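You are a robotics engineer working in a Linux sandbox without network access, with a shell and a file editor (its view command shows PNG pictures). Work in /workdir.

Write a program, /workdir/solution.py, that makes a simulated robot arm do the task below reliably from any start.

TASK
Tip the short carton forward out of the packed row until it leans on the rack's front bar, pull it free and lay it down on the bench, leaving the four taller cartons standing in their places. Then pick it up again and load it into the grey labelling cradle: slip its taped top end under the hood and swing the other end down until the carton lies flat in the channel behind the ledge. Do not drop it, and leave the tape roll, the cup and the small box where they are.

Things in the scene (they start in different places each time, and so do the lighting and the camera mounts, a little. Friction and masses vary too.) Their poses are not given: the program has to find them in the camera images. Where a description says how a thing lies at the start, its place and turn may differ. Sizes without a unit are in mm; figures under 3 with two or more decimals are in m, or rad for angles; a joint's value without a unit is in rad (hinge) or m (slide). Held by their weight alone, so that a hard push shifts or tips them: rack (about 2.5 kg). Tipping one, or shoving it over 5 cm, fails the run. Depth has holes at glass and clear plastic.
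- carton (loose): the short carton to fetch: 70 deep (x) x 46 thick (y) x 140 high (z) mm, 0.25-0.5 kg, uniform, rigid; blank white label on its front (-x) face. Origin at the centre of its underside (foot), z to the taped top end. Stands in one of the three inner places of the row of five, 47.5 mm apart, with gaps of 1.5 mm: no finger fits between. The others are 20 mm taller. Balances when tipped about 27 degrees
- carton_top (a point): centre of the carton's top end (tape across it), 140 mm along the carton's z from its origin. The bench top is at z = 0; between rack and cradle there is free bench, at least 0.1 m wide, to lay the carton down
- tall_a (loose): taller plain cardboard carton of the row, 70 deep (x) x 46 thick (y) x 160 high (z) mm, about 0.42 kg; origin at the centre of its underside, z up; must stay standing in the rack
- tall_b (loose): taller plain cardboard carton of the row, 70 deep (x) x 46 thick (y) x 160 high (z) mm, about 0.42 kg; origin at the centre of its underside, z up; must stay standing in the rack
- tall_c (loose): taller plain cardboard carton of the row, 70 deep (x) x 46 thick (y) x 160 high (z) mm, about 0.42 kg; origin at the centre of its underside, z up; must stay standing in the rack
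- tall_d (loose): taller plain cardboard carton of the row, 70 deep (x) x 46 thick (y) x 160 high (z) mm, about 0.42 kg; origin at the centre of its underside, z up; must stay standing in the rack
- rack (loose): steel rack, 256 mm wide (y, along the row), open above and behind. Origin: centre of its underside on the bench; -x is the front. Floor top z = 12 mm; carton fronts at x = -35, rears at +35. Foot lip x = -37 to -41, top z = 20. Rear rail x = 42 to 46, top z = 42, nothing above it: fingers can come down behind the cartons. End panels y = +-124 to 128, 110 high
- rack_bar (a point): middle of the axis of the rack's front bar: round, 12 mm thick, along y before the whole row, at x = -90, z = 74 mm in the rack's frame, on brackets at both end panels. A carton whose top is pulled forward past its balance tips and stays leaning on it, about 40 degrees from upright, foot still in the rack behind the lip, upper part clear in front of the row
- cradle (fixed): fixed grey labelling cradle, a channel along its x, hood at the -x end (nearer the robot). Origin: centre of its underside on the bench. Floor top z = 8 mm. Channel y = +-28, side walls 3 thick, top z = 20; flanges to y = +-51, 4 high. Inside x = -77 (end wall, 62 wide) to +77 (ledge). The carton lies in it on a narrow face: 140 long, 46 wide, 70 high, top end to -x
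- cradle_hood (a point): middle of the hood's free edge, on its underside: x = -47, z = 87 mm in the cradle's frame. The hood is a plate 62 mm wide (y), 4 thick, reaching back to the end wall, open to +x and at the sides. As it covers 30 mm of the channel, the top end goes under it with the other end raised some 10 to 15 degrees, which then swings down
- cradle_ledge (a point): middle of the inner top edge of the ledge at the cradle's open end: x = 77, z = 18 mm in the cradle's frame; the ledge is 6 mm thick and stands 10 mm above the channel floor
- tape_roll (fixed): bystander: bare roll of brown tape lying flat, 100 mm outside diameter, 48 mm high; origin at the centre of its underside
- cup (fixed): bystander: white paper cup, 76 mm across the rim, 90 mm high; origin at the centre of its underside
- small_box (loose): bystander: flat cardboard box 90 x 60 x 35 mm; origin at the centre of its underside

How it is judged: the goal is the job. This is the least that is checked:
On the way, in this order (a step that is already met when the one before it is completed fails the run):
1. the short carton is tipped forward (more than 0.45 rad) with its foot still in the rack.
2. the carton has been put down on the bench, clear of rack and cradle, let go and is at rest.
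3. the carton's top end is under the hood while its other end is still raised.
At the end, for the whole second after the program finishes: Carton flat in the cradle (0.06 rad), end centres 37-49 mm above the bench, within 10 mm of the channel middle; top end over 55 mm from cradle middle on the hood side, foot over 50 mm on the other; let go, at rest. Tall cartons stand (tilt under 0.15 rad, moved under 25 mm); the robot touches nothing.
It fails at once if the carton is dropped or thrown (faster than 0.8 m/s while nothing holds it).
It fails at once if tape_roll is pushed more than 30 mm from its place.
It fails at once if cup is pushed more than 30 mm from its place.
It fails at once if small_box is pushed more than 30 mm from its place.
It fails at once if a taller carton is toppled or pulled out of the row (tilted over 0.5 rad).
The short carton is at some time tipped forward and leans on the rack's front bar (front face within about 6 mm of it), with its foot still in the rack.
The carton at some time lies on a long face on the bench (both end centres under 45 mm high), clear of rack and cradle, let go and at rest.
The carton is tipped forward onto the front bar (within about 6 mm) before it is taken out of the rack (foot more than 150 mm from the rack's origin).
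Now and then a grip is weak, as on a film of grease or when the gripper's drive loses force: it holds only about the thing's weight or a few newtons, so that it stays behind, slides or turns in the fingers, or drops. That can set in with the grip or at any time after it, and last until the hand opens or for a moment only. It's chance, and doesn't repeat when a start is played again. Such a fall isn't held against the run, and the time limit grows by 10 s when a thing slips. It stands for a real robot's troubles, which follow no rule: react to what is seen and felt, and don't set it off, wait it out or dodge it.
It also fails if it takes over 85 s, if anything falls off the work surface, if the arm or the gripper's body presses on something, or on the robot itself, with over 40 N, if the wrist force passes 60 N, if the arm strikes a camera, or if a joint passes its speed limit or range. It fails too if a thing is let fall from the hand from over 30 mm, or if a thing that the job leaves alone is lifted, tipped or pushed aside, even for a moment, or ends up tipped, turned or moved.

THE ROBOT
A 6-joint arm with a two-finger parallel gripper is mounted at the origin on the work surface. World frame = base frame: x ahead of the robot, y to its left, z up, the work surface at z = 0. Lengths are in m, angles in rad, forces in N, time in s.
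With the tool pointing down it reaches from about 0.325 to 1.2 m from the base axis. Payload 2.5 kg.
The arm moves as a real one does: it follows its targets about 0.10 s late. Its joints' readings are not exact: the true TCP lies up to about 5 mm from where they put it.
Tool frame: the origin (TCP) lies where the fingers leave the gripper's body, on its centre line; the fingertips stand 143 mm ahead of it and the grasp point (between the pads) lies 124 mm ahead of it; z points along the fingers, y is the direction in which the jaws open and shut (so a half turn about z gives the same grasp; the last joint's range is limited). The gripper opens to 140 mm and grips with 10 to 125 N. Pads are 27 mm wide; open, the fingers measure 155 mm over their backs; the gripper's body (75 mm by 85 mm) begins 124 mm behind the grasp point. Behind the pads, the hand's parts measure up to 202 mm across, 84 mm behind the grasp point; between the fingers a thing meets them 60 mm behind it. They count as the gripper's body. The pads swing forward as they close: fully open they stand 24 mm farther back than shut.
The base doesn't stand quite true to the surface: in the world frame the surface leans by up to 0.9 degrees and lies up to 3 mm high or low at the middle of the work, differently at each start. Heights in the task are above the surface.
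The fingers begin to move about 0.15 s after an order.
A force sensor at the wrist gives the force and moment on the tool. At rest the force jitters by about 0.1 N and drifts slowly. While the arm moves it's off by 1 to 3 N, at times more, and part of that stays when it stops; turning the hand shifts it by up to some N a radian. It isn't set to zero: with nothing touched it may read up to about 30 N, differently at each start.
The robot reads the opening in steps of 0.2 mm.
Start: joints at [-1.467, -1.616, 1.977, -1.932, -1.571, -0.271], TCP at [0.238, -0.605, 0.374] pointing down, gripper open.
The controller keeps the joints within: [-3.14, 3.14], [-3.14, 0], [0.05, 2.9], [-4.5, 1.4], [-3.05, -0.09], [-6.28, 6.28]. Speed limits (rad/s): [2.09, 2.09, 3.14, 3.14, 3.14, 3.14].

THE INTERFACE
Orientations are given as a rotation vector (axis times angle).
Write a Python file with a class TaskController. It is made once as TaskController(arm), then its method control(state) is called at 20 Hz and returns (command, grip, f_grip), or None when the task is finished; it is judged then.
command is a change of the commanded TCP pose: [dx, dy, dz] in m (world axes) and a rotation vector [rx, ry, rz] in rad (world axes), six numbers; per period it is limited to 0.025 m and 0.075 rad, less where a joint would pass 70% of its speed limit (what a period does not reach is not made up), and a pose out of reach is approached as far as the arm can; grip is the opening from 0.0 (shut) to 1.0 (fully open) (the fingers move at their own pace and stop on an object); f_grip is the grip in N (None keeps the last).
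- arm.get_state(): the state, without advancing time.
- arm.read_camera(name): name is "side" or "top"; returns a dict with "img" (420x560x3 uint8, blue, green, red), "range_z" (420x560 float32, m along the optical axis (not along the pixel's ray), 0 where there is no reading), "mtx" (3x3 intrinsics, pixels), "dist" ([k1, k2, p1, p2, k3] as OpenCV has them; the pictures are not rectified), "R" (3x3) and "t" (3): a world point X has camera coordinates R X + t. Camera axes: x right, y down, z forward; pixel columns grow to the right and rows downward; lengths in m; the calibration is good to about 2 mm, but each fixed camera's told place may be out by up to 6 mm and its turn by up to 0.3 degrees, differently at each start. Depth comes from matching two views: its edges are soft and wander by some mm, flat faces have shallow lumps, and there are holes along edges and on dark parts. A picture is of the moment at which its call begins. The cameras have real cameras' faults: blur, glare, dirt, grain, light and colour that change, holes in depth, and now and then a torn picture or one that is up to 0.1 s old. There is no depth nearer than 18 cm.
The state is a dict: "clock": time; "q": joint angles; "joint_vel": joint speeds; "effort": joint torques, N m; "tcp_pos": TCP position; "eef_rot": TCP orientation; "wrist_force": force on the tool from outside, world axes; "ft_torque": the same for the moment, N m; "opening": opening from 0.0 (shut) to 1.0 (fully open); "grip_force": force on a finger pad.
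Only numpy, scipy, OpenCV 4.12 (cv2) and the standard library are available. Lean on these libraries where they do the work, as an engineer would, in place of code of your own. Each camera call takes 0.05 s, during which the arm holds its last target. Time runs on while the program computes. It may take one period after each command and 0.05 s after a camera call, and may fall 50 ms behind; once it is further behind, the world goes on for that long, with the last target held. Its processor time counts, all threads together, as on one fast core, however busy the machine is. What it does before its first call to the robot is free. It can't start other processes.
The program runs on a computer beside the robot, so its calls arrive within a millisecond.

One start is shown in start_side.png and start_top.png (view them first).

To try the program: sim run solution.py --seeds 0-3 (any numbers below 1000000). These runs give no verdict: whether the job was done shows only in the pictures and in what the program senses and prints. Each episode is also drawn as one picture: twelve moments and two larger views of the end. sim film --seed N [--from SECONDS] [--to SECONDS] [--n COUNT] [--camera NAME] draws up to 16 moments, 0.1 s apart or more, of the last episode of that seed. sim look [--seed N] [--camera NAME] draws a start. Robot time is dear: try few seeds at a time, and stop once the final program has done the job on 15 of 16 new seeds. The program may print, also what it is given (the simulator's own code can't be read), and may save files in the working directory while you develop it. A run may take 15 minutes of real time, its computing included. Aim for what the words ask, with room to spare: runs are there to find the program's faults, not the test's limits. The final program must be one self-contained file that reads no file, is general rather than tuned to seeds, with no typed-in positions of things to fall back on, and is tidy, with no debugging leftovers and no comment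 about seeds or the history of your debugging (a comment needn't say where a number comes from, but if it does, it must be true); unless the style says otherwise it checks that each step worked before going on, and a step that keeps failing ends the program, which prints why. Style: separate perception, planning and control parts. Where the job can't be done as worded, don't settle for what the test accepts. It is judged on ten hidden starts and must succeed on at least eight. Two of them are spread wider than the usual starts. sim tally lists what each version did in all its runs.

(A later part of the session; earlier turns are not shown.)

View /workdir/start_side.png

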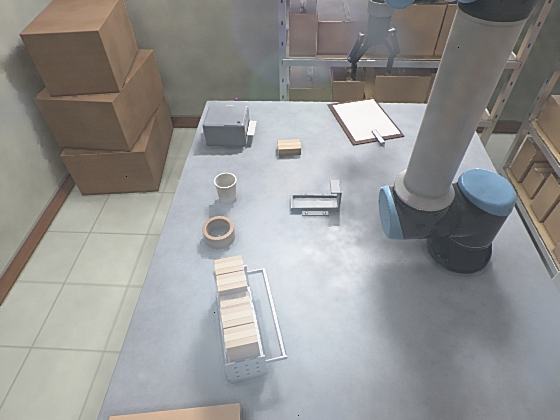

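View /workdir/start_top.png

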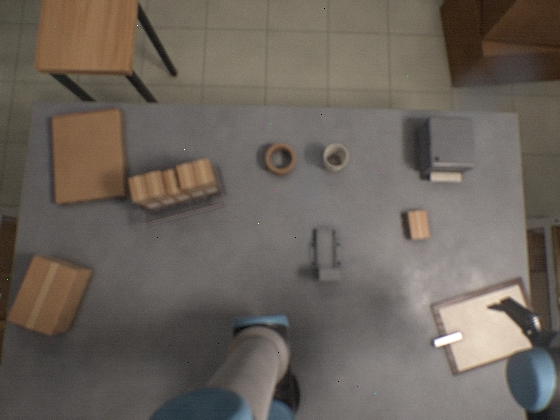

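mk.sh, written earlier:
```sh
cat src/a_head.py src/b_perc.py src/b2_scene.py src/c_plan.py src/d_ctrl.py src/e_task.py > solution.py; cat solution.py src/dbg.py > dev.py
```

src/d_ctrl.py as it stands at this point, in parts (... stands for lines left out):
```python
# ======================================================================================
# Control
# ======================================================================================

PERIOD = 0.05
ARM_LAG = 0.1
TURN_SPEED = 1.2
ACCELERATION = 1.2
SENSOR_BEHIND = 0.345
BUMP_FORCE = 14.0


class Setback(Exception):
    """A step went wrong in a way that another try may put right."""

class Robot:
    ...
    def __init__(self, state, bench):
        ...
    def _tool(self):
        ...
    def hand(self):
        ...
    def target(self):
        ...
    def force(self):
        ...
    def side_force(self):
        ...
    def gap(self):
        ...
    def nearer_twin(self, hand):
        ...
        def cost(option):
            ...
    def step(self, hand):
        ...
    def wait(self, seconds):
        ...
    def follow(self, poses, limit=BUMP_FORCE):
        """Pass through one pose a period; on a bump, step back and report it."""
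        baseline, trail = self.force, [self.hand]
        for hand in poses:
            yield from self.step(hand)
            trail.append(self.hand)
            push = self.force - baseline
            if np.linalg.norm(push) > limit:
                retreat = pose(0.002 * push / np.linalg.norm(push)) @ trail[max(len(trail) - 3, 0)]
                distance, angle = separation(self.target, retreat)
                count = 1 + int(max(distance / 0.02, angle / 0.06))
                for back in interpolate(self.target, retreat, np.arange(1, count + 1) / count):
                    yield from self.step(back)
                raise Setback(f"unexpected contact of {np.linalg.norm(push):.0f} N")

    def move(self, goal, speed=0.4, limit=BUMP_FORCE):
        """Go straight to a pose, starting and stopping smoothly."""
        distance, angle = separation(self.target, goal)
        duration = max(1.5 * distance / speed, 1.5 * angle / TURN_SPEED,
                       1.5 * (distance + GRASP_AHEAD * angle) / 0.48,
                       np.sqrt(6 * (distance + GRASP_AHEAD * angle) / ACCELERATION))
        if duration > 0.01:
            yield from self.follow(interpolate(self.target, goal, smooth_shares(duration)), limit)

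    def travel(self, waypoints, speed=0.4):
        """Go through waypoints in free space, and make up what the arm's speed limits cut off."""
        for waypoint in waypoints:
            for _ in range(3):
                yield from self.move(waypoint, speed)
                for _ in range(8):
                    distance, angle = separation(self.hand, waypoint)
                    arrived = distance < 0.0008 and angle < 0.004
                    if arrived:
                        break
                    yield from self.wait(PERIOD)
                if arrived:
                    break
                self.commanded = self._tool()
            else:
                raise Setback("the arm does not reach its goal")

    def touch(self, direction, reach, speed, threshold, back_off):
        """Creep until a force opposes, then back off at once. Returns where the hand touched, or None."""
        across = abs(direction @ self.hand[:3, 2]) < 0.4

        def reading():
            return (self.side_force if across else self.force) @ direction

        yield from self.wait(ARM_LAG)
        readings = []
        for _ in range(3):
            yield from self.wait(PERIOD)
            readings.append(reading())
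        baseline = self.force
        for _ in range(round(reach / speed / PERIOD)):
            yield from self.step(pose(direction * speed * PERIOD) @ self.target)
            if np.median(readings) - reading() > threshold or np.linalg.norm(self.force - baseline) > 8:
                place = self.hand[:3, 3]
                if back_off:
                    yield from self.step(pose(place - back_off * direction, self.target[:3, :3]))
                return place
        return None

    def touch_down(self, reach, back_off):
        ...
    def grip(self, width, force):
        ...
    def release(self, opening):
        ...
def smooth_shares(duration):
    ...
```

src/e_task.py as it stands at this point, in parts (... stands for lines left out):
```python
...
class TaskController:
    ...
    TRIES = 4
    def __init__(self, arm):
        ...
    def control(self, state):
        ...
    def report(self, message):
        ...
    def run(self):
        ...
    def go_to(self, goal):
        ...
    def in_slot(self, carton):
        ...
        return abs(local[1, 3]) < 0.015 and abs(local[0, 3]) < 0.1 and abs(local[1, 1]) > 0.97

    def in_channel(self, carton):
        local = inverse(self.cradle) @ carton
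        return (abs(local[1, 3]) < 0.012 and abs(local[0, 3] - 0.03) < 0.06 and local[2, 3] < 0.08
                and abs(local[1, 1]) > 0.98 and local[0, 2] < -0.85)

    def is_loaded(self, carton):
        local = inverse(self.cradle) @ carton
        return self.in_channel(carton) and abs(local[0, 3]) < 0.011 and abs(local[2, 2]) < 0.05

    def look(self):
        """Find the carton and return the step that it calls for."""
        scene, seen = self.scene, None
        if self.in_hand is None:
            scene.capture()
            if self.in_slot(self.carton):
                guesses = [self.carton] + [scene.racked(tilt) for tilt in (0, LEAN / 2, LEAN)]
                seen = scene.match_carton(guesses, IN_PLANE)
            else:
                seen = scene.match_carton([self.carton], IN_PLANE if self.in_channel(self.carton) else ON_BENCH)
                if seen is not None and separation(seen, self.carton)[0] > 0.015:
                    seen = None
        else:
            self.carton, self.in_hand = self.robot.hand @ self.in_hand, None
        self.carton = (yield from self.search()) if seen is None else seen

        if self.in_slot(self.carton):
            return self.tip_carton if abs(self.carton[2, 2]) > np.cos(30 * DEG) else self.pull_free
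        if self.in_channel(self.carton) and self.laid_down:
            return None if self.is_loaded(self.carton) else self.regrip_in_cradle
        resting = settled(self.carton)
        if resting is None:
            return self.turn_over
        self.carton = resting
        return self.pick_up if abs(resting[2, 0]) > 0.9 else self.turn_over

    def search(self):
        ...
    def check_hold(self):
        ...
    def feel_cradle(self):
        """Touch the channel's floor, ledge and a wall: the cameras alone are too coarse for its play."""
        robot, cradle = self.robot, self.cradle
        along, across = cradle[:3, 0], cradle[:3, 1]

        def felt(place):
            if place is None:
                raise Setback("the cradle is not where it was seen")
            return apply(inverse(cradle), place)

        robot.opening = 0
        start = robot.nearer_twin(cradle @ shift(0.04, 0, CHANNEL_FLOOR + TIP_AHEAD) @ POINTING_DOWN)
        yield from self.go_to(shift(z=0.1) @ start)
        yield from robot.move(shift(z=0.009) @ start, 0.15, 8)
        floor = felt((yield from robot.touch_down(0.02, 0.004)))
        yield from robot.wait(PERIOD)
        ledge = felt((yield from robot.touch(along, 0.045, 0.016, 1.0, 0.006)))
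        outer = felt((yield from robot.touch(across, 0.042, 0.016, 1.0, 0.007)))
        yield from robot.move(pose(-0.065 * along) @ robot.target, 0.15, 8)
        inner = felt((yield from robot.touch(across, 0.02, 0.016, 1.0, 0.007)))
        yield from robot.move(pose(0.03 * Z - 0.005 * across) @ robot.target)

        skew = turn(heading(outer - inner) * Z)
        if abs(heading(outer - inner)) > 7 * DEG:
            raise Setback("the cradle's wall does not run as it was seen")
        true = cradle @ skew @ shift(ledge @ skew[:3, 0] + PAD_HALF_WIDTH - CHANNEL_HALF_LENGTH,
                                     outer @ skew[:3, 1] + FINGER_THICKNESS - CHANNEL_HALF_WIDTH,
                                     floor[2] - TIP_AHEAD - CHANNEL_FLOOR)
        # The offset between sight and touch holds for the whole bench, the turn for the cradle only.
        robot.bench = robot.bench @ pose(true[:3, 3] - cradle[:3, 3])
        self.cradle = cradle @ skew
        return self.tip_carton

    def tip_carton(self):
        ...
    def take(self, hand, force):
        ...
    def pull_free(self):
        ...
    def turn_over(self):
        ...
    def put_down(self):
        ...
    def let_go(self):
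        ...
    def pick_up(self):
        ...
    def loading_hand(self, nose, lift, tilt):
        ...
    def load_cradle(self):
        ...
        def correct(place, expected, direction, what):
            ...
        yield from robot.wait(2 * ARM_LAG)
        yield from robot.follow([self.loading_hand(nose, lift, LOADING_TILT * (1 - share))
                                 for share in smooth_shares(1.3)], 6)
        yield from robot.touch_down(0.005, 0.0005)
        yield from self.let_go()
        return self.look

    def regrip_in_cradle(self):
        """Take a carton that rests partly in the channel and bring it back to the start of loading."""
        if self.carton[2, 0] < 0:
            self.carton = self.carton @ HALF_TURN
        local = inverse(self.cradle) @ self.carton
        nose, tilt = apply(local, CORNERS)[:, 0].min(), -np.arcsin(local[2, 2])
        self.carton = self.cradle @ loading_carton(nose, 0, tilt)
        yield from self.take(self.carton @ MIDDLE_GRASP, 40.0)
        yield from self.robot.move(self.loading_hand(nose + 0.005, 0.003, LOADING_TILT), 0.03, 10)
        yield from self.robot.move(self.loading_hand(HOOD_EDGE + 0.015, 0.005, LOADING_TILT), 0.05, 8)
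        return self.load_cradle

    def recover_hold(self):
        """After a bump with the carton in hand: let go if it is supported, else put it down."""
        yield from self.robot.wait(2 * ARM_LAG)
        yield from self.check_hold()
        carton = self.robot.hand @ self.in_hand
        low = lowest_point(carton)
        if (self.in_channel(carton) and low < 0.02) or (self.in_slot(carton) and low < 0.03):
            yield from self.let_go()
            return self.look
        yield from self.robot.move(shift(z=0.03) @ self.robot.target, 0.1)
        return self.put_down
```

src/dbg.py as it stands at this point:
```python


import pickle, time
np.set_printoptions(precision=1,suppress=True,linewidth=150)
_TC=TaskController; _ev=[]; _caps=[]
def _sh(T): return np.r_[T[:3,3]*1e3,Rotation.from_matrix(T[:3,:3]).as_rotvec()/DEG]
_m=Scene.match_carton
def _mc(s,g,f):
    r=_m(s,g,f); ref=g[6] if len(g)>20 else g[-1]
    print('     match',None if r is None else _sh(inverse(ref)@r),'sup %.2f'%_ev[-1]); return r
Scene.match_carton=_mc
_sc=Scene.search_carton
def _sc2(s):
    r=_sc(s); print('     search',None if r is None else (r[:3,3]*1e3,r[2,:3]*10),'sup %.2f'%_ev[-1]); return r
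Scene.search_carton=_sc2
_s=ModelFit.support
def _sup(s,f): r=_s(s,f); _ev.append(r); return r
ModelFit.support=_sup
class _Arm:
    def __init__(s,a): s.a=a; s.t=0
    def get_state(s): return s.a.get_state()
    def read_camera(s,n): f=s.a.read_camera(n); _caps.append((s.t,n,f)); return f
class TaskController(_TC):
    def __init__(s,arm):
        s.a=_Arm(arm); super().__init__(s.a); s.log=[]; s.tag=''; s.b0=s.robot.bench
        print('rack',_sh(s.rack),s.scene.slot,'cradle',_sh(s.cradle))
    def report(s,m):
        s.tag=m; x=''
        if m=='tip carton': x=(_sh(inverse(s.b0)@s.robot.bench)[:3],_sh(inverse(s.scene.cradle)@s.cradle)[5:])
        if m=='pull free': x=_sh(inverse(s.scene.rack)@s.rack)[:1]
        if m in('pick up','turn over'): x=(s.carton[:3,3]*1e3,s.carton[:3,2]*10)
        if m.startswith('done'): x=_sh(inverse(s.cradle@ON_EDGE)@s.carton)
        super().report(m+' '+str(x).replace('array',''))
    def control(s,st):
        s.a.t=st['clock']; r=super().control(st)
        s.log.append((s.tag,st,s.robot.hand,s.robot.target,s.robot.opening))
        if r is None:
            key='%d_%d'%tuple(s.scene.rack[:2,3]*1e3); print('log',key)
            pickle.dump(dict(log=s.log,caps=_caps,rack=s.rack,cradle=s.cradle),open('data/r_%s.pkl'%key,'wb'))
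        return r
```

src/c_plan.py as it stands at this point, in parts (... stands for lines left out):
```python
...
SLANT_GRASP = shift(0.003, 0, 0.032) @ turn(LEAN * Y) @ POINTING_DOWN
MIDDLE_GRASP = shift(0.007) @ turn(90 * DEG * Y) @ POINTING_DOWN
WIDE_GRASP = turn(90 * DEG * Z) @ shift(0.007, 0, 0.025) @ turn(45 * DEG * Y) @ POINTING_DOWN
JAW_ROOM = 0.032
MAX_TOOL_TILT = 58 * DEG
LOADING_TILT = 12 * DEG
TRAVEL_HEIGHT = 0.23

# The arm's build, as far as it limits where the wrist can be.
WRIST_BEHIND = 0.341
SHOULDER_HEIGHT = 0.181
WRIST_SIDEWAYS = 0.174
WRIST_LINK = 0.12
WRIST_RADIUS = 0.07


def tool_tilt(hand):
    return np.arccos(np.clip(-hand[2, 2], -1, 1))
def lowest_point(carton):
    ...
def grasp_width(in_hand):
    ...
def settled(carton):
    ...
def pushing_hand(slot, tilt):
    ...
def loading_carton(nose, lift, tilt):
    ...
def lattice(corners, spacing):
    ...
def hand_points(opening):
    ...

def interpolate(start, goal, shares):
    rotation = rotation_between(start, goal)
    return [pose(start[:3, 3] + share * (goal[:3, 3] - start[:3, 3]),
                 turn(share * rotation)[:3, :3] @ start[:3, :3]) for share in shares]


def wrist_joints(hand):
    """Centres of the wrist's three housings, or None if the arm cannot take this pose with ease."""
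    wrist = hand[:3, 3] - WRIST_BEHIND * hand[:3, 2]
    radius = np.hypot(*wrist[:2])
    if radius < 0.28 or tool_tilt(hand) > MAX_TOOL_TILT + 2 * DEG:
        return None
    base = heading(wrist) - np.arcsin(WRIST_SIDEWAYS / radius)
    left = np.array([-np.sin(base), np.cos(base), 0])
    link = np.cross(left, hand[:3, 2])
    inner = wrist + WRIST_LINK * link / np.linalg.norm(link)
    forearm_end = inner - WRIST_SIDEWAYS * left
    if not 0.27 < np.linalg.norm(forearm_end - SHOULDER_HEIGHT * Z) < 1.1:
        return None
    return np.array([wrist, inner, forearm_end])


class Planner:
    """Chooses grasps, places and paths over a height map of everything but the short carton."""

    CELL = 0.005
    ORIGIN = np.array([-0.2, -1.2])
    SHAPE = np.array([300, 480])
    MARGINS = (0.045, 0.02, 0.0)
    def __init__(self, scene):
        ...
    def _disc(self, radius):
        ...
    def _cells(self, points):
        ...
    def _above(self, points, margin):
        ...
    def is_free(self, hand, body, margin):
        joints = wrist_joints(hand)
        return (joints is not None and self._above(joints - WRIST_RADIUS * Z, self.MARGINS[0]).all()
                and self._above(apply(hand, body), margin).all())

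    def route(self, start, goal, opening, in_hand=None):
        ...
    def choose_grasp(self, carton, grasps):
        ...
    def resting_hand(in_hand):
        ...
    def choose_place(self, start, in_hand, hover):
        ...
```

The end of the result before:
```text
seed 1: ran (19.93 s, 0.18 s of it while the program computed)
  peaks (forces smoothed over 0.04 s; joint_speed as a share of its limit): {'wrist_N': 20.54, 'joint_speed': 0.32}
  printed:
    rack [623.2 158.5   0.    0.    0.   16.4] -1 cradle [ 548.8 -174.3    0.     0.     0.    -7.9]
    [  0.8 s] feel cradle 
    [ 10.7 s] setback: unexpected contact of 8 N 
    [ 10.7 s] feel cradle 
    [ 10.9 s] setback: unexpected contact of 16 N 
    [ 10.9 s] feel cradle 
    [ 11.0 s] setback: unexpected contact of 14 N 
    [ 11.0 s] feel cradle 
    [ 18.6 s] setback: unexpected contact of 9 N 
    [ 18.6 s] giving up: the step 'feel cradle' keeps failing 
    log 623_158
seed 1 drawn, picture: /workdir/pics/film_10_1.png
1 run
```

```bash
cd /workdir; cat > lg.py <<'E'
import pickle,numpy as np,sys
np.set_printoptions(precision=2,suppress=True,linewidth=190,floatmode='fixed',sign=' ')
d=pickle.load(open('data/r_%s.pkl'%sys.argv[1],'rb')); ci=np.linalg.inv(d[sys.argv[2]]); a,b=map(float,sys.argv[3:5]); n=int(sys.argv[5]) if len(sys.argv)>5 else 1
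L=[l for l in d['log'] if a<=l[1]['clock']<=b]; f0=L[0][1]['wrist_force']; m0=L[0][1]['ft_torque']
for tag,st,h,t,o in L[::n]:
    print('%.2f'%st['clock'],tag[:6],'%6.1f %6.1f %6.1f'%tuple((ci@h)[:3,3]*1e3),'F %5.1f %5.1f %5.1f'%tuple(ci[:3,:3]@(st['wrist_force']-f0)),'M %5.2f %5.2f %5.2f'%tuple(ci[:3,:3]@(st['ft_torque']-m0)),'g %.1f/%.0f %.1f'%(st['opening']*140,o*1e3,st['grip_force']))
E
python3 lg.py 623_158 cradle 9.7 11.2
```

```text
9.73 feel c   65.3    4.9   33.4 F   0.0   0.0   0.0 M  0.00  0.00  0.00 g 0.0/0 0.0
9.78 feel c   65.3    5.7   33.4 F  -0.2  -0.3   0.2 M -0.01  0.00  0.00 g 0.0/0 0.0
9.83 feel c   65.3    6.5   33.4 F  -0.1  -0.1   0.0 M -0.01  0.00 -0.01 g 0.0/0 0.0
9.88 feel c   65.3    7.3   33.4 F  -0.2  -0.2  -0.1 M -0.01  0.01 -0.01 g 0.0/0 0.0
9.93 feel c   65.3    8.1   33.4 F  -0.1   0.2  -0.4 M  0.00  0.00 -0.01 g 0.0/0 0.0
9.98 feel c   65.3    8.9   33.4 F  -0.3   0.2  -0.5 M -0.01  0.01 -0.01 g 0.0/0 0.0
10.03 feel c   65.3    9.7   33.4 F  -0.1  -0.2  -0.3 M  0.00  0.00 -0.00 g 0.0/0 0.0
10.08 feel c   65.3   10.5   33.4 F   0.3  -0.1  -0.2 M -0.01  0.00 -0.00 g 0.0/0 0.0
10.13 feel c   65.3   11.3   33.4 F  -0.1  -0.2  -0.1 M -0.00  0.00 -0.00 g 0.0/0 0.0
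10.18 feel c   65.3   12.1   33.4 F  -0.2   0.2   0.4 M -0.01 -0.00  0.01 g 0.0/0 0.0
10.23 feel c   65.3   12.9   33.4 F  -0.1  -0.3   0.4 M -0.01  0.01 -0.01 g 0.0/0 0.0
10.28 feel c   65.3   13.7   33.4 F   0.4  -0.5  -0.2 M -0.00 -0.00 -0.01 g 0.0/0 0.0
10.33 feel c   65.3   14.5   33.4 F   0.2  -0.3  -0.4 M -0.01  0.00 -0.00 g 0.0/0 0.0
10.38 feel c   65.3   15.3   33.4 F   0.1  -0.2  -0.2 M -0.01  0.00 -0.01 g 0.0/0 0.0
10.43 feel c   65.3   16.1   33.4 F  -0.1  -0.1   0.4 M -0.01  0.00 -0.01 g 0.0/0 0.0
10.48 feel c   65.3   16.9   33.4 F   0.2  -0.2  -0.0 M -0.00  0.00 -0.00 g 0.0/0 0.0
10.53 feel c   65.3   17.5   33.4 F   0.3  -7.9  -4.2 M -2.81 -0.17  0.13 g -0.0/0 3.9
10.58 feel c   65.3   17.4   33.4 F   1.3  -7.5  -5.8 M -3.25 -0.58  0.15 g -0.0/0 4.9
10.63 feel c   65.2   15.0   33.4 F   0.4  -0.7  -1.3 M -0.06 -0.02 -0.00 g -0.0/0 0.0
10.68 feel c   65.0   12.6   33.4 F  -0.7  -4.6  -0.3 M -0.60  0.04  0.01 g 0.0/0 0.0
10.73 feel c   64.9   14.6   33.9 F  -0.6  -0.0  -0.8 M  0.03 -0.00  0.00 g -0.0/0 0.0
10.78 feel c   64.9   17.3   34.7 F   0.4  -2.4  -5.6 M -1.66 -0.29  0.08 g -0.0/0 2.6
10.83 feel c   64.7   17.9   36.3 F   0.2 -14.3 -13.3 M -5.52 -0.60  0.23 g -0.0/0 7.6
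10.88 feel c   64.6   17.7   38.6 F  -3.1 -11.3  -6.5 M -4.35  0.83  0.19 g -0.0/0 6.2
10.93 feel c   65.4   16.1   37.3 F   0.7  -0.1   1.1 M -0.07 -0.11 -0.00 g -0.0/0 0.0
10.98 feel c   65.1   14.8   34.9 F  -0.2  -3.0  -2.8 M -0.42  0.00  0.02 g -0.0/0 0.0
11.03 feel c   64.6   16.4   36.0 F  -1.1  -0.2  -0.1 M  0.06  0.04 -0.01 g -0.0/0 0.0
11.08 feel c   64.8   17.8   38.6 F  -0.9 -12.4  -9.2 M -4.50 -0.22  0.18 g -0.0/0 6.3
11.13 feel c   64.7   18.1   41.1 F  -1.4  -7.4  -1.4 M -2.44  0.26  0.06 g -0.0/0 2.2
11.18 feel c   64.9   19.0   44.4 F  -0.5   0.4  -0.4 M  0.06 -0.00 -0.00 g -0.0/0 0.0
```

```bash
cd /workdir; cat > ed.py <<'E'
def rep(f,a,b):
    s=open('src/'+f).read(); assert s.count(a)==1,(s.count(a),a); open('src/'+f,'w').write(s.replace(a,b))
E
python3 - <<'E'
from ed import rep
rep('d_ctrl.py','''                    yield from self.step(back)
''','''                    yield from self.step(back)
                yield from self.wait(2 * ARM_LAG)
''')
rep('d_ctrl.py','''self.target[:3, :3]))
                return place''','''self.target[:3, :3]))
                    yield from self.wait(ARM_LAG)
                return place''')
rep('d_ctrl.py','''        yield from self.wait(ARM_LAG)
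        readings = []''','''        yield from self.wait(PERIOD)
        readings = []''')
rep('c_plan.py','''> 0.045]
''','''> 0.045]
        spots = spots[np.linalg.norm(spots - self.scene.rack[:3, 3], axis=1) > 0.2]
''')
s=open('src/e_task.py').read().replace('0.016, 1.0','0.02, 1.0'); open('src/e_task.py','w').write(s)
E
sh mk.sh; sim run dev.py --seeds 1
```

```text
seed 1: stopped at 46.38 s: the program stopped with an error, or used up its computing time (46.38 s, 0.17 s of it while the program computed)
  peaks (forces smoothed over 0.04 s; joint_speed as a share of its limit): {'wrist_N': 30.57, 'joint_speed': 0.7}
  printed:
    Traceback (most recent call last):
      File "/workdir/dev.py", line 1104, in control
        pickle.dump(dict(log=s.log,caps=_caps,rack=s.rack,cradle=s.cradle),open('data/r_%s.pkl'%key,'wb'))
        ~~~~~~~~~~~^^^^^^^^^^^^^^^^^^^^^^^^^^^^^^^^^^^^^^^^^^^^^^^^^^^^^^^^^^^^^^^^^^^^^^^^^^^^^^^^^^^^^^^
    OSError: [Errno 27] File too large
    rack [623.2 158.5   0.    0.    0.   16.4] -1 cradle [ 548.8 -174.3    0.     0.     0.    -7.9]
    [  0.8 s] feel cradle 
    [ 12.0 s] tip carton (([ 7.6, -5.2,  2.4]), ([0.8]))
    [ 18.6 s] look 
         match [-0.  -0.  -1.7 -0.  -3.6  0. ] sup 0.92
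    [ 18.6 s] pull free [-1.1]
    [ 23.6 s] put down 
         match [ 2.7  0.   0.4 -0.   0.1 -0. ] sup 0.90
         match [ 1.7 -0.  -3.2 -0.  -0.8 -0. ] sup 0.84
    [ 29.5 s] look 
         match [-2.5 -3.6  0.  -0.   0.  -2.3] sup 0.91
    [ 29.5 s] pick up (([418.1,  -6.7,  35. ]), ([-5. , -8.7, -0. ]))
         match [-1.2 -0.  -4.8  0.   0.7 -0. ] sup 0.85
    [ 38.4 s] load cradle 
    [ 46.1 s] look 
         match [ 1.6  0.   1.5 -0.   2.4 -0. ] sup 0.95
    [ 46.1 s] done: the carton lies in the cradle [10.7  0.1  4.8  0.   2.5  0. ]
    log 623_158
seed 1 drawn, picture: /workdir/pics/film_11_1.png
1 run
```

View /workdir/pics/film_11_1.png

```bash
cd /workdir; ls -la data/r_*; sim film --seed 1 --from 38 --to 46.3 --n 9 --camera side
```

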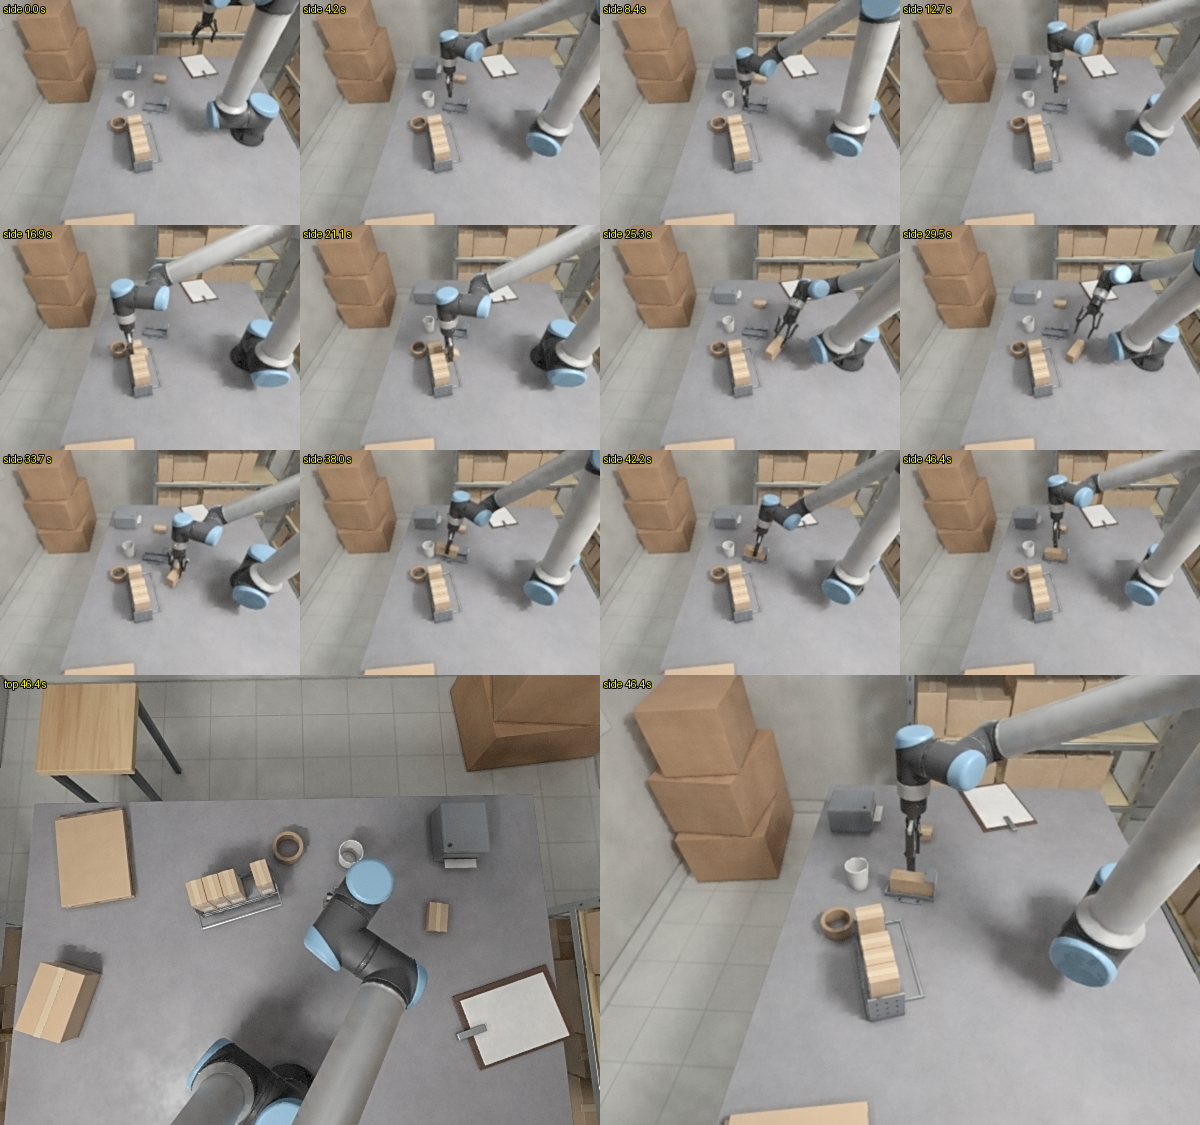

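```text
-rw-r--r-- 1 agent agent 67108864 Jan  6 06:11 data/r_623_158.pkl
picture: /workdir/pics/part_0_1.png
```

```bash
cd /workdir; rm data/r_*; python3 - <<'E'
from ed import rep
rep('dbg.py',"_caps.append((s.t,n,f))","_caps.append((s.t,n,f))")
rep('dbg.py',"            pickle.dump(dict(log=s.log,caps=_caps,","""            caps=[(t,n,dict(f,img=cv2.imencode('.jpg',f['img'],[1,97])[1],range_z=cv2.imencode('.png',np.clip(f['range_z']*5000,0,15000).astype(np.uint16))[1])) for t,n,f in _caps[:130]]
            pickle.dump(dict(log=s.log,caps=caps,""")
rep('c_plan.py','''def wrist_joints(hand):''','''def arm_shape(hand):
    """The normal of the arm's upright plane, and the centres of the wrist's three housings."""
    wrist = hand[:3, 3] - WRIST_BEHIND * hand[:3, 2]
    base = heading(wrist) - np.arcsin(min(WRIST_SIDEWAYS / np.hypot(*wrist[:2]), 1))
    left = np.array([-np.sin(base), np.cos(base), 0])
    link = np.cross(left, hand[:3, 2])
    inner = wrist + WRIST_LINK * link / np.linalg.norm(link)
    return left, np.array([wrist, inner, inner - WRIST_SIDEWAYS * left])


def joint_angles(hand):
    """The six joint angles, each up to its sign and zero: enough to tell how fast they turn."""
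    left, (wrist, inner, forearm_end) = arm_shape(hand)
    ahead, span, link = np.array([left[1], -left[0], 0]), forearm_end - SHOULDER_HEIGHT * Z, wrist - inner
    fold = np.arccos(min(np.linalg.norm(span) / ARM_LENGTH, 1))
    rise = np.arctan2(span[2], span @ ahead)
    return np.array([heading(ahead), rise + fold, 2 * fold, np.arctan2(link[2], link @ ahead) - rise + fold,
                     np.arccos(left @ hand[:3, 2]), heading(left @ hand[:3, :3])])


def wrist_joints(hand):''')
s=open('src/c_plan.py').read(); a=s.index('def wrist_joints'); b=s.index('class Planner')
s=s[:a]+'''def wrist_housings(hand):
    """Centres of the wrist's housings, or None if the arm cannot take this pose with ease."""
    _, housings = arm_shape(hand)
    easy = (np.hypot(*housings[0, :2]) > 0.26 and tool_tilt(hand) < MAX_TOOL_TILT + 2 * DEG
            and 0.27 < np.linalg.norm(housings[2] - SHOULDER_HEIGHT * Z) < ARM_LENGTH - 0.08)
    return housings if easy else None


'''+s[b:]
s=s.replace("joints = wrist_joints(hand)","housings = wrist_housings(hand)").replace("(joints is not None and self._above(joints","(housings is not None and self._above(housings").replace("WRIST_SIDEWAYS = 0.174","ARM_LENGTH = 1.184\nWRIST_SIDEWAYS = 0.174")
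open('src/c_plan.py','w').write(s)
rep('d_ctrl.py','''        if duration > 0.01:
            yield from self.follow(interpolate(self.target, goal, smooth_shares(duration)), limit)
''','''        if duration < 0.01:
            return
        angles = [joint_angles(hand) for hand in interpolate(self.target, goal, smooth_shares(12 * PERIOD))]
        duration = max(duration, 12 * np.max(np.abs(np.diff(np.unwrap(angles, axis=0), axis=0)) / JOINT_SPEEDS))
        yield from self.follow(interpolate(self.target, goal, smooth_shares(duration)), limit)
''')
rep('d_ctrl.py','ACCELERATION = 1.2\n','JOINT_SPEEDS = 0.58 * np.array([2.09, 2.09, 3.14, 3.14, 3.14, 3.14])\nACCELERATION = 1.2\n')
rep('e_task.py','''    def is_loaded(self, carton):
        local = inverse(self.cradle) @ carton
        return self.in_channel(carton) and abs(local[0, 3]) < 0.011 and abs(local[2, 2]) < 0.05

''','')
rep('e_task.py',"return None if self.is_loaded(self.carton) else self.regrip_in_cradle","return self.check_seating")
s=open('src/e_task.py').read(); a=s.index('    def regrip_in_cradle'); b=s.index('    def recover_hold')
s=s[:a]+'''    def check_seating(self):
        """Feel the height of the carton's foot end: depth cannot tell flat from resting on the ledge."""
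        robot, spot = self.robot, 0.05
        flat = self.cradle @ shift(spot, 0, CHANNEL_FLOOR + 2 * HALF[0] + TIP_AHEAD) @ POINTING_DOWN
        flat = robot.nearer_twin(flat)
        robot.opening = 0
        yield from self.go_to(shift(z=0.04) @ flat)
        yield from robot.move(shift(z=0.015) @ flat, 0.08, 6)
        place = yield from robot.touch_down(0.02, 0.004)
        yield from robot.move(shift(z=0.05) @ flat)
        if place is None:
            raise Setback("the carton is not to be felt in the cradle")
        nose = apply(inverse(self.cradle) @ self.carton, CORNERS)[:, 0].min()
        rise = place[2] - flat[2, 3]
        if rise < 0.004:
            return None
        self.carton = self.cradle @ loading_carton(nose, 0, np.arctan2(rise, spot - nose))
        return self.regrip_in_cradle

    def regrip_in_cradle(self):
        """Take a carton that rests partly in the channel and bring it back to the start of loading."""
        nose = apply(inverse(self.cradle) @ self.carton, CORNERS)[:, 0].min()
        yield from self.take(self.carton @ MIDDLE_GRASP, 40.0)
        yield from self.robot.move(self.loading_hand(nose + 0.005, 0.003, LOADING_TILT), 0.03, 10)
        yield from self.robot.move(self.loading_hand(HOOD_EDGE + 0.015, 0.005, LOADING_TILT), 0.05, 8)
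        return self.load_cradle

'''+s[b:]
open('src/e_task.py','w').write(s)
rep('dbg.py','class _Arm:','''_t=Robot.touch
def _tt(s,d,*a):
    p0=s.target[:3,3]; r=yield from _t(s,d,*a); print('       touch',d*10,None if r is None else '%.1f z=%.1f'%((r-p0)@d*1e3,r[2]*1e3)); return r
Robot.touch=_tt
class _Arm:''')
E
sh mk.sh; sim run dev.py --seeds 2-4
```

```text
seed 2: ran (52.32 s, 0.42 s of it while the program computed)
  peaks (forces smoothed over 0.04 s; joint_speed as a share of its limit): {'wrist_N': 19.72, 'joint_speed': 0.59}
  printed:
    rack [568.5 116.9   0.    0.    0.   -1.3] 1 cradle [ 628.7 -137.3    0.     0.     0.   -18.3]
    [  0.8 s] feel cradle 
           touch [ -0.  -0. -10.] 6.9 z=29.1
           touch [ 9.5 -3.1  0. ] 22.1 z=33.1
           touch [3.1 9.5 0. ] 14.1 z=33.1
           touch [3.1 9.5 0. ] 7.0 z=33.1
    [ 10.5 s] tip carton (([-3.3, -5.7,  2.1]), ([-0.]))
           touch [-10.    0.2  -0. ] 16.9 z=155.1
    [ 17.0 s] look 
         match [-0.1  0.  -0.3 -0.   0.5 -0. ] sup 0.93
    [ 17.0 s] pull free [-0.9]
    [ 22.0 s] put down 
         match [ 1.  -0.  -2.8 -0.   1.3  0. ] sup 0.88
         match [-0.5  0.  -4.8 -0.   1.1  0. ] sup 0.89
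           touch [ -0.  -0. -10.] 5.3 z=38.7
    [ 28.1 s] look 
         match [-2.4 -1.7 -0.   0.   0.  -0.8] sup 0.89
    [ 28.1 s] pick up (([340.1, 191.4,  35. ]), ([-5. ,  8.7,  0. ]))
         match [-2.3 -0.  -5.8 -0.  -1.6  0. ] sup 0.83
    [ 38.7 s] load cradle 
           touch [ -0.  -0. -10.] 3.7 z=65.0
           touch [-9.5  3.1 -0. ] 15.5 z=66.6
           touch [ -0.  -0. -10.] 1.2 z=53.1
    [ 45.8 s] look 
         match [ 0.2  0.  -0.  -0.   1.2 -0. ] sup 0.89
    [ 45.8 s] check seating 
           touch [ -0.  -0. -10.] 14.9 z=97.1
    [ 50.8 s] done: the carton lies in the cradle [ 9.2  0.1  3.4 -0.   1.2 -0. ]
    log 568_116
seed 3: ran (54.31 s, 0.46 s of it while the program computed)
  peaks (forces smoothed over 0.04 s; joint_speed as a share of its limit): {'wrist_N': 34.74, 'joint_speed': 0.63}
  printed:
    rack [454.  259.2   0.    0.    0.    8.8] -1 cradle [ 421.1 -322.4    0.     0.     0.   -15.4]
    [  0.8 s] feel cradle 
           touch [ -0.  -0. -10.] 12.5 z=23.5
           touch [ 9.6 -2.7  0. ] 28.5 z=27.3
           touch [2.7 9.6 0. ] 19.1 z=27.3
           touch [2.7 9.6 0. ] 6.8 z=27.4
    [ 11.2 s] tip carton (([ 4.5, -2.9, -3.5]), ([0.2]))
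           touch [-9.9 -1.5 -0. ] 18.0 z=155.1
    [ 18.2 s] look 
         match [ 0.1 -0.  -1.   0.  -0.8 -0. ] sup 0.92
    [ 18.2 s] pull free [-2.]
    [ 23.3 s] put down 
         match [ 2.8  0.  -1.  -0.  -0.3  0. ] sup 0.88
         match [ 1.5  0.   2.1 -0.   0.4 -0. ] sup 0.91
           touch [ -0.  -0. -10.] 7.9 z=36.1
    [ 31.4 s] look 
         match [-3.3 -2.8 -0.   0.  -0.  -2.1] sup 0.92
    [ 31.4 s] pick up (([436.8, -37.6,  35. ]), ([-5. , -8.7,  0. ]))
         match [-1.   0.  -2.7  0.   4.4  0. ] sup 0.88
    [ 40.2 s] load cradle 
           touch [ -0.  -0. -10.] 6.5 z=62.1
           touch [-9.6  2.6 -0. ] 12.9 z=63.8
           touch [ -0.  -0. -10.] 2.1 z=48.8
    [ 47.9 s] look 
         match [ 1.2  0.  -1.   0.   1.7  0. ] sup 0.90
    [ 47.9 s] check seating 
           touch [ -0.  -0. -10.] 14.7 z=97.3
    [ 52.8 s] done: the carton lies in the cradle [ 9.3  0.3  2.4 -0.   1.7 -0. ]
    log 454_259
seed 4: ran (37.71 s, 0.56 s of it while the program computed)
  peaks (forces smoothed over 0.04 s; joint_speed as a share of its limit): {'wrist_N': 54.9, 'joint_speed': 0.55}
  printed:
    rack [514.8 311.5   0.    0.    0.   -1.4] 0 cradle [ 469.7 -279.8    0.     0.     0.   -14.5]
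    [  0.8 s] feel cradle 
           touch [ -0.  -0. -10.] 2.7 z=33.3
           touch [ 9.7 -2.5  0. ] 29.8 z=37.2
           touch [2.5 9.7 0. ] 19.8 z=37.2
           touch [2.5 9.7 0. ] 6.8 z=37.3
    [  9.8 s] tip carton (([ 6. , -2.4,  6.3]), ([0.2]))
           touch [-10.    0.3  -0. ] 18.1 z=155.0
    [ 17.1 s] look 
         match [-0.1  0.  -1.   0.  -0.5  0. ] sup 0.93
    [ 17.1 s] pull free [-2.1]
    [ 22.1 s] put down 
         match [ 4.  -0.  -1.5  0.   0.8  0. ] sup 0.87
         match [ 1.9  0.  -6.7  0.   1.1 -0. ] sup 0.89
           touch [ -0.  -0. -10.] 5.9 z=38.1
    [ 28.1 s] look 
         match [-1.3 -1.4  0.   0.  -0.   2.1] sup 0.90
    [ 28.1 s] pick up (([284.5, 289.4,  35. ]), ([-5. ,  8.7,  0. ]))
    [ 32.4 s] setback: unexpected contact of 19 N 
    [ 32.4 s] recover hold 
         match [-0.8  0.  -7.4  0.  -0.9  0. ] sup 0.88
    [ 33.3 s] setback: unexpected contact of 43 N 
    [ 33.3 s] recover hold 
         match [ 0.4  0.  -7.3 -0.   0.7 -0. ] sup 0.88
    [ 34.2 s] setback: unexpected contact of 47 N 
    [ 34.2 s] recover hold 
         match [-1.   0.  -7.7  0.   0.8  0. ] sup 0.86
    [ 35.1 s] setback: unexpected contact of 48 N 
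    [ 35.1 s] recover hold 
         match [-0.4  0.  -7.2  0.  -0.1  0. ] sup 0.88
    [ 36.0 s] setback: unexpected contact of 49 N 
    [ 36.0 s] giving up: the step 'recover hold' keeps failing 
    log 514_311
seed 2 drawn, picture: /workdir/pics/film_14_2.png
seed 3 drawn, picture: /workdir/pics/film_14_3.png
seed 4 drawn, picture: /workdir/pics/film_14_4.png
3 run
```

```bash
cd /workdir; python3 lg.py 514_311 rack 30.6 32.9; echo;  python3 lg.py 514_311 rack 14.2 22.5 2; cat > pk.py <<'E'
import pickle,numpy as np,sys
from scipy.ndimage import median_filter
for k in sys.argv[1:]:
    L=pickle.load(open('data/r_%s.pkl'%k,'rb'))['log']; F=np.array([l[1]['wrist_force'] for l in L]); n=np.linalg.norm(F-F[0],axis=1)
    print(k,[('%.1f'%L[i][1]['clock'],L[i][0][:5],int(n[i])) for i in range(len(n)) if n[i]>11 and n[i]==n[max(0,i-8):i+8].max()])
E
python3 pk.py 568_116 454_259 514_311
```

```text
30.63 pick u -227.6  -27.8   61.5 F   0.0   0.0   0.0 M  0.00  0.00  0.00 g 78.0/78 0.0
30.68 pick u -227.5  -27.8   56.9 F  -1.0   0.3   0.4 M -0.01 -0.00  0.00 g 78.0/78 0.0
30.73 pick u -227.6  -27.9   52.7 F  -0.1   0.6   1.0 M -0.01  0.02  0.01 g 78.0/78 0.0
30.78 pick u -227.7  -27.9   49.1 F  -0.7  -0.4   1.2 M -0.02  0.01  0.00 g 78.0/78 0.0
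30.83 pick u -227.7  -27.9   46.2 F  -0.7   0.3   0.8 M -0.00  0.01 -0.00 g 78.0/78 0.0
30.88 pick u -227.7  -27.9   44.0 F  -0.1  -0.1   0.3 M -0.01  0.01  0.00 g 78.0/78 0.0
30.93 pick u -227.7  -27.9   42.7 F   0.2   0.0  -0.3 M -0.01  0.01 -0.00 g 78.0/78 0.0
30.98 pick u -227.7  -27.9   42.2 F  -0.5  -0.2   0.0 M -0.01  0.02  0.00 g 78.0/78 0.0
31.03 pick u -227.7  -27.9   42.0 F  -0.3  -0.1   0.3 M -0.01  0.02  0.00 g 78.0/78 0.0
31.08 pick u -227.6  -27.9   42.0 F  -0.3   0.0   0.1 M -0.01  0.02  0.01 g 78.0/75 0.0
31.13 pick u -227.6  -27.9   42.0 F  -0.1   0.0   0.3 M -0.01  0.01  0.00 g 78.0/72 0.0
31.18 pick u -227.6  -27.8   42.0 F  -0.3  -0.2   0.4 M -0.01  0.02  0.01 g 78.0/69 0.0
31.23 pick u -227.6  -27.8   42.0 F  -0.2  -0.0   0.3 M -0.01  0.01 -0.01 g 78.0/66 0.0
31.28 pick u -227.6  -27.8   42.0 F  -0.2  -0.1   0.2 M -0.01  0.02 -0.00 g 75.1/63 0.0
31.33 pick u -227.6  -27.8   42.0 F  -0.2  -0.1   0.3 M -0.02  0.02 -0.00 g 72.1/60 0.0
31.38 pick u -227.6  -27.8   42.0 F  -0.5   0.0   0.2 M -0.01  0.01  0.00 g 69.1/57 0.0
31.43 pick u -227.6  -27.8   42.0 F  -0.4  -0.1   0.3 M -0.02  0.02  0.00 g 66.2/54 0.0
31.48 pick u -227.6  -27.8   42.0 F  -0.1  -0.2   0.4 M -0.01  0.01  0.00 g 63.0/51 0.0
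31.53 pick u -227.6  -27.8   42.0 F  -0.4  -0.1   0.4 M -0.01  0.01 -0.00 g 60.1/48 0.0
31.58 pick u -227.6  -27.8   42.0 F  -0.4  -0.2   0.4 M -0.01  0.01  0.00 g 57.1/45 0.0
31.63 pick u -227.6  -27.8   42.0 F  -0.2  -0.1   0.2 M -0.01  0.01 -0.00 g 54.2/42 0.0
31.68 pick u -227.6  -27.8   42.0 F  -0.1   0.1   0.3 M -0.01  0.01  0.00 g 51.0/39 0.0
31.73 pick u -227.6  -27.8   42.0 F   0.5   0.7   0.6 M  0.27 -0.41  0.02 g 48.1/0 0.7
31.78 pick u -227.3  -27.7   42.2 F  -1.5  -0.2   4.6 M -0.00  0.29  0.02 g 45.7/0 16.2
31.83 pick u -227.2  -27.6   42.3 F  -3.0  -1.5   9.2 M -0.43  0.90  0.02 g 45.1/0 39.4
31.88 pick u -227.1  -27.7   42.3 F  -3.3  -1.4   9.3 M -0.41  0.98  0.01 g 45.1/0 39.6
31.93 pick u -227.2  -27.7   42.3 F   1.7   1.3   2.1 M  0.49 -0.80  0.01 g 45.1/0 39.3
31.98 pick u -227.5  -27.9   42.3 F   1.4   0.6   2.4 M  0.36 -0.74  0.00 g 45.1/0 39.3
32.03 pick u -227.5  -27.9   42.3 F   0.6  -0.0   4.1 M  0.12 -0.39 -0.00 g 45.1/0 39.4
32.08 pick u -227.4  -27.8   42.3 F  -5.0  -2.8  12.2 M -0.85  1.59  0.01 g 45.1/0 40.2
32.13 pick u -227.3  -27.7   42.4 F  -2.7  -1.2   5.6 M -0.41  0.78  0.00 g 45.1/0 39.8
32.18 pick u -227.6  -27.8   42.7 F  -0.1   0.2  -5.6 M  0.00 -0.00  0.01 g 45.1/0 39.8
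32.23 pick u -227.8  -27.9   44.0 F  -1.0  -0.6  -1.4 M -0.04  0.20  0.00 g 45.1/0 39.8
32.28 pick u -227.1  -27.6   43.3 F   0.6  -0.2  -3.5 M  0.05 -0.15 -0.00 g 45.1/0 39.9
32.33 pick u -226.6  -27.4   42.0 F -15.6  -5.9  48.2 M -1.84  5.53  0.01 g 45.1/0 44.6
32.38 pick u -225.7  -27.0   42.0 F -12.7  -4.5  42.4 M -1.56  4.41 -0.01 g 45.1/0 44.0
32.43 recove -225.4  -26.9   42.0 F -12.7  -4.7  43.4 M -1.62  4.55 -0.01 g 45.1/0 44.1
32.48 recove -225.3  -26.8   42.0 F -12.8  -4.5  42.9 M -1.65  4.58 -0.01 g 45.1/0 44.1
32.53 recove -225.3  -26.8   42.1 F -12.6  -4.7  42.8 M -1.66  4.56 -0.02 g 45.1/0 44.0
32.58 recove -225.3  -26.8   42.1 F -12.6  -4.6  42.8 M -1.65  4.57 -0.02 g 45.1/0 44.0
32.63 recove -225.3  -26.8   42.1 F -12.7  -4.6  42.6 M -1.66  4.57 -0.02 g 45.1/0 44.0

14.23 tip ca   59.5    0.0  155.0 F   0.0   0.0   0.0 M  0.00  0.00  0.00 g -0.0/0 0.0
14.33 tip ca   57.5    0.0  155.0 F  -0.4  -0.2  -0.8 M -0.01 -0.01  0.00 g -0.0/0 0.0
14.43 tip ca   55.5    0.0  155.0 F   0.3  -0.4   0.1 M  0.00 -0.01  0.01 g -0.0/0 0.0
14.53 tip ca   53.5    0.0  155.0 F   0.3  -0.3   0.5 M  0.00 -0.00 -0.00 g -0.0/0 0.0
14.63 tip ca   51.5    0.0  155.0 F   0.1   0.2   0.2 M  0.01 -0.01  0.01 g -0.0/0 0.0
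14.73 tip ca   49.5    0.0  155.0 F   0.1   0.2  -0.5 M -0.00  0.00 -0.00 g -0.0/0 0.0
14.83 tip ca   47.7    0.0  155.2 F   1.5  -0.4   0.3 M -0.04 -0.47  0.00 g 0.0/0 0.7
14.93 tip ca   46.0   -0.0  156.2 F   0.9  -0.1  -1.1 M -0.00 -0.32  0.00 g 0.0/0 0.4
15.03 tip ca   43.6   -0.0  157.6 F   1.1  -0.0  -1.2 M -0.01 -0.31  0.01 g 0.0/0 0.4
15.13 tip ca   40.2   -0.0  159.3 F   1.4   0.5  -1.6 M -0.01 -0.29  0.00 g 0.0/0 0.3
15.23 tip ca   36.0   -0.0  161.2 F   1.3  -0.5  -0.8 M -0.01 -0.27  0.00 g 0.0/0 0.3
15.33 tip ca   31.2   -0.0  163.3 F   2.0  -0.6  -1.4 M -0.01 -0.25  0.01 g 0.0/0 0.3
15.43 tip ca   25.9   -0.0  165.3 F   0.7  -0.1  -0.5 M  0.01 -0.25 -0.00 g 0.0/0 0.3
15.53 tip ca   20.1    0.0  167.2 F   0.6  -0.6  -0.7 M -0.00 -0.25  0.00 g -0.0/0 0.3
15.63 tip ca   14.1    0.0  169.0 F   0.4  -0.5  -0.1 M -0.01 -0.22  0.01 g -0.0/0 0.3
15.73 tip ca    8.2    0.0  170.4 F   0.7  -0.8  -0.5 M -0.00 -0.17  0.00 g 0.0/0 0.2
15.83 tip ca    2.2    0.0  171.6 F  -0.3   0.3  -0.6 M -0.00 -0.11  0.00 g -0.0/0 0.2
15.93 tip ca   -3.7    0.0  172.5 F   0.7   0.0  -0.4 M -0.00 -0.09  0.00 g 0.0/0 0.1
16.03 tip ca   -9.3    0.0  173.0 F  -0.5  -0.6  -0.7 M -0.00 -0.04  0.00 g 0.0/0 0.1
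16.13 tip ca  -14.6    0.0  173.3 F   0.2  -0.1  -0.7 M -0.00  0.00 -0.00 g -0.0/0 0.0
16.23 tip ca  -19.4    0.0  173.4 F  -0.9  -0.0  -0.0 M -0.01  0.03 -0.00 g -0.0/0 0.0
16.33 tip ca  -23.5    0.0  173.3 F   0.2  -0.1  -0.7 M -0.01  0.02  0.00 g -0.0/0 0.0
16.43 tip ca  -26.9    0.0  173.1 F  -0.3   0.1  -0.1 M -0.00  0.03  0.01 g -0.0/0 0.0
16.53 tip ca  -29.5    0.0  172.9 F  -0.1  -0.4  -0.3 M  0.00  0.03 -0.00 g -0.0/0 0.0
16.63 tip ca  -31.0    0.0  172.8 F   0.5  -0.2  -0.2 M  0.00  0.02  0.01 g 0.0/0 0.0
16.73 tip ca  -31.7   -0.0  173.3 F   0.0   0.2  -1.5 M  0.01  0.00  0.00 g 0.0/0 0.0
16.83 tip ca  -32.0   -0.1  179.0 F  -1.0   0.2  -0.6 M -0.00  0.01  0.00 g -0.0/0 0.0
16.93 tip ca  -31.8   -0.1  190.3 F   1.0   0.5   0.7 M  0.00  0.00  0.00 g -0.0/0 0.0
17.03 tip ca  -31.6    0.0  202.7 F   2.4   0.3   1.2 M  0.01  0.00 -0.01 g -0.0/0 0.0
17.43 pull f  -31.7    0.0  212.7 F  -0.2  -0.1  -0.5 M -0.01 -0.01 -0.00 g 0.0/78 0.0
17.53 pull f  -32.3    0.0  212.6 F   0.8   0.5   0.1 M -0.00 -0.14  0.00 g -0.0/78 0.0
17.63 pull f  -37.3    0.0  211.4 F   0.9  -1.2  -0.3 M  0.00 -0.12  0.00 g 22.3/78 0.0
17.73 pull f  -47.2   -0.0  209.1 F   1.3  -0.3   0.3 M -0.01 -0.02 -0.01 g 47.3/78 0.0
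17.83 pull f  -57.9    0.0  206.6 F  -1.3  -0.9   0.6 M  0.00  0.11  0.00 g 72.3/78 0.0
17.93 pull f  -64.9    0.0  205.0 F  -1.1   0.6  -0.3 M  0.00  0.15  0.01 g 78.0/78 0.0
18.03 pull f  -66.6    0.0  204.6 F  -0.1   0.0  -0.2 M -0.01  0.03  0.01 g 78.0/78 0.0
18.13 pull f  -66.7    0.0  204.4 F   0.1  -0.1   0.2 M -0.00 -0.00  0.01 g 78.0/78 0.0
18.23 pull f  -66.6    0.1  202.1 F   0.6  -0.3   0.0 M -0.01 -0.00  0.00 g 78.0/78 0.0
18.33 pull f  -66.6    0.1  196.7 F   0.3  -0.4  -1.0 M -0.00  0.00  0.01 g 78.0/78 0.0
18.43 pull f  -66.6    0.0  188.6 F  -0.8   0.2   0.7 M  0.00  0.00  0.00 g 78.0/78 0.0
18.53 pull f  -66.7    0.0  178.6 F   0.5  -0.6   0.0 M  0.01  0.00  0.01 g 78.0/78 0.0
18.63 pull f  -66.7    0.0  167.5 F  -0.1   0.6   0.5 M -0.00 -0.00 -0.00 g 78.0/78 0.0
18.73 pull f  -66.7    0.0  155.9 F   0.6  -0.4  -0.2 M  0.00  0.00  0.01 g 78.0/78 0.0
18.83 pull f  -66.7    0.0  144.5 F   0.6  -0.2  -1.2 M -0.00  0.01 -0.00 g 78.0/78 0.0
18.93 pull f  -66.7    0.0  134.1 F   0.2   0.2  -0.0 M  0.01 -0.00  0.00 g 78.0/78 0.0
19.03 pull f  -66.8   -0.0  125.2 F  -0.1   0.6  -0.3 M -0.01  0.00  0.01 g 78.0/78 0.0
19.13 pull f  -66.9   -0.0  118.7 F  -0.0   0.1  -1.6 M -0.00  0.01  0.00 g 78.0/78 0.0
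19.23 pull f  -66.9   -0.1  115.3 F  -0.3   0.3  -0.6 M  0.00  0.01  0.00 g 78.0/78 0.0
19.33 pull f  -66.8   -0.0  114.6 F   0.1  -0.3  -0.2 M -0.00  0.00  0.00 g 78.0/78 0.0
19.43 pull f  -66.8   -0.0  114.5 F   0.2  -0.0  -0.3 M  0.00  0.00  0.00 g 78.0/72 0.0
19.53 pull f  -66.7    0.0  114.6 F  -0.1  -0.0  -0.1 M -0.00  0.00 -0.00 g 78.0/66 0.0
19.63 pull f  -66.7    0.0  114.6 F   0.1  -0.2  -0.1 M  0.00  0.00  0.01 g 72.1/60 0.0
19.73 pull f  -66.7    0.0  114.6 F   0.0   0.0  -0.1 M -0.00  0.00  0.00 g 66.2/54 0.0
19.83 pull f  -66.7    0.0  114.6 F  -0.0  -0.1  -0.0 M -0.00  0.00  0.00 g 60.1/48 0.0
19.93 pull f  -66.7    0.0  114.6 F  -0.1   0.0  -0.2 M  0.01  0.01  0.00 g 54.2/42 0.0
20.03 pull f  -66.7    0.1  114.6 F   0.4   0.1  -0.2 M  0.06 -0.03 -0.00 g 48.1/0 0.1
20.13 pull f  -66.6    0.0  114.7 F   0.1   0.1   1.3 M -0.08 -0.16  0.04 g 45.7/0 29.3
20.23 pull f  -66.6   -0.0  114.7 F   0.4   0.2   1.3 M -0.03 -0.23  0.04 g 45.7/0 29.4
20.33 pull f  -66.6   -0.0  114.7 F   0.3   0.2   1.2 M -0.05 -0.27  0.04 g 45.7/0 29.4
20.43 pull f  -66.6   -0.0  114.7 F   0.7   0.2   0.2 M -0.04 -0.39  0.04 g 45.7/0 29.4
20.53 pull f  -66.9   -0.1  115.5 F   0.2   0.4  -5.4 M  0.36 -0.01  0.07 g 45.7/0 29.9
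20.63 pull f  -67.2   -0.1  118.4 F  -0.6   1.1  -5.2 M  0.43  0.13  0.07 g 45.7/0 29.9
20.73 pull f  -67.1   -0.1  122.5 F  -0.4   0.6  -4.6 M  0.31  0.10  0.04 g 45.7/0 29.9
20.83 pull f  -67.0   -0.1  125.5 F  -0.1   0.5  -4.5 M  0.24  0.05  0.04 g 45.7/0 29.9
20.93 pull f  -67.8   -0.1  127.0 F   0.2   0.8  -5.6 M  0.39 -0.12  0.06 g 45.7/0 30.0
21.03 pull f  -70.6   -0.1  130.2 F  -0.4   1.1  -5.2 M  0.35 -0.11  0.06 g 45.7/0 30.0
21.13 pull f  -75.4   -0.2  135.8 F   0.1   0.9  -4.9 M  0.19 -0.05  0.04 g 45.7/0 29.9
21.23 pull f  -82.0   -0.2  143.6 F   0.1   0.3  -4.9 M -0.01  0.01  0.00 g 45.7/0 29.9
21.33 pull f  -89.8   -0.2  152.9 F  -0.4   0.2  -5.4 M -0.00  0.02  0.00 g 45.7/0 29.9
21.43 pull f  -98.6   -0.2  163.2 F   0.4  -0.2  -4.2 M -0.00  0.05  0.01 g 45.7/0 29.9
21.53 pull f -107.8   -0.1  174.1 F  -0.7   0.1  -5.4 M  0.00  0.07  0.00 g 45.7/0 29.9
21.63 pull f -117.1   -0.1  185.2 F   0.3  -1.0  -4.7 M  0.00  0.09 -0.00 g 45.7/0 29.9
21.73 pull f -126.1   -0.1  195.8 F  -1.5   0.1  -5.6 M  0.01  0.09 -0.01 g 45.7/0 29.9
21.83 pull f -134.4   -0.1  205.5 F  -1.2   0.7  -4.8 M  0.00  0.13 -0.00 g 45.7/0 29.9
21.93 pull f -141.5   -0.1  213.9 F  -0.9   0.1  -2.7 M -0.00  0.13  0.01 g 45.7/0 29.9
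22.03 pull f -147.0   -0.1  220.4 F   0.4   1.6  -4.0 M  0.00  0.15  0.00 g 45.7/0 29.9
22.13 put do -150.5   -0.1  224.5 F  -0.9   0.3  -4.1 M -0.00  0.18  0.01 g 45.7/0 29.9
568_116 [('5.7', 'feel ', 12), ('7.3', 'feel ', 23), ('32.0', 'pick ', 12)]
454_259 [('5.8', 'feel ', 20), ('7.8', 'feel ', 37), ('10.7', 'feel ', 18)]
514_311 [('6.3', 'feel ', 21), ('7.8', 'feel ', 17), ('9.3', 'feel ', 21), ('32.3', 'pick ', 50), ('33.3', 'recov', 54), ('34.1', 'recov', 55), ('35.2', 'recov', 54), ('36.0', 'givin', 54)]
```

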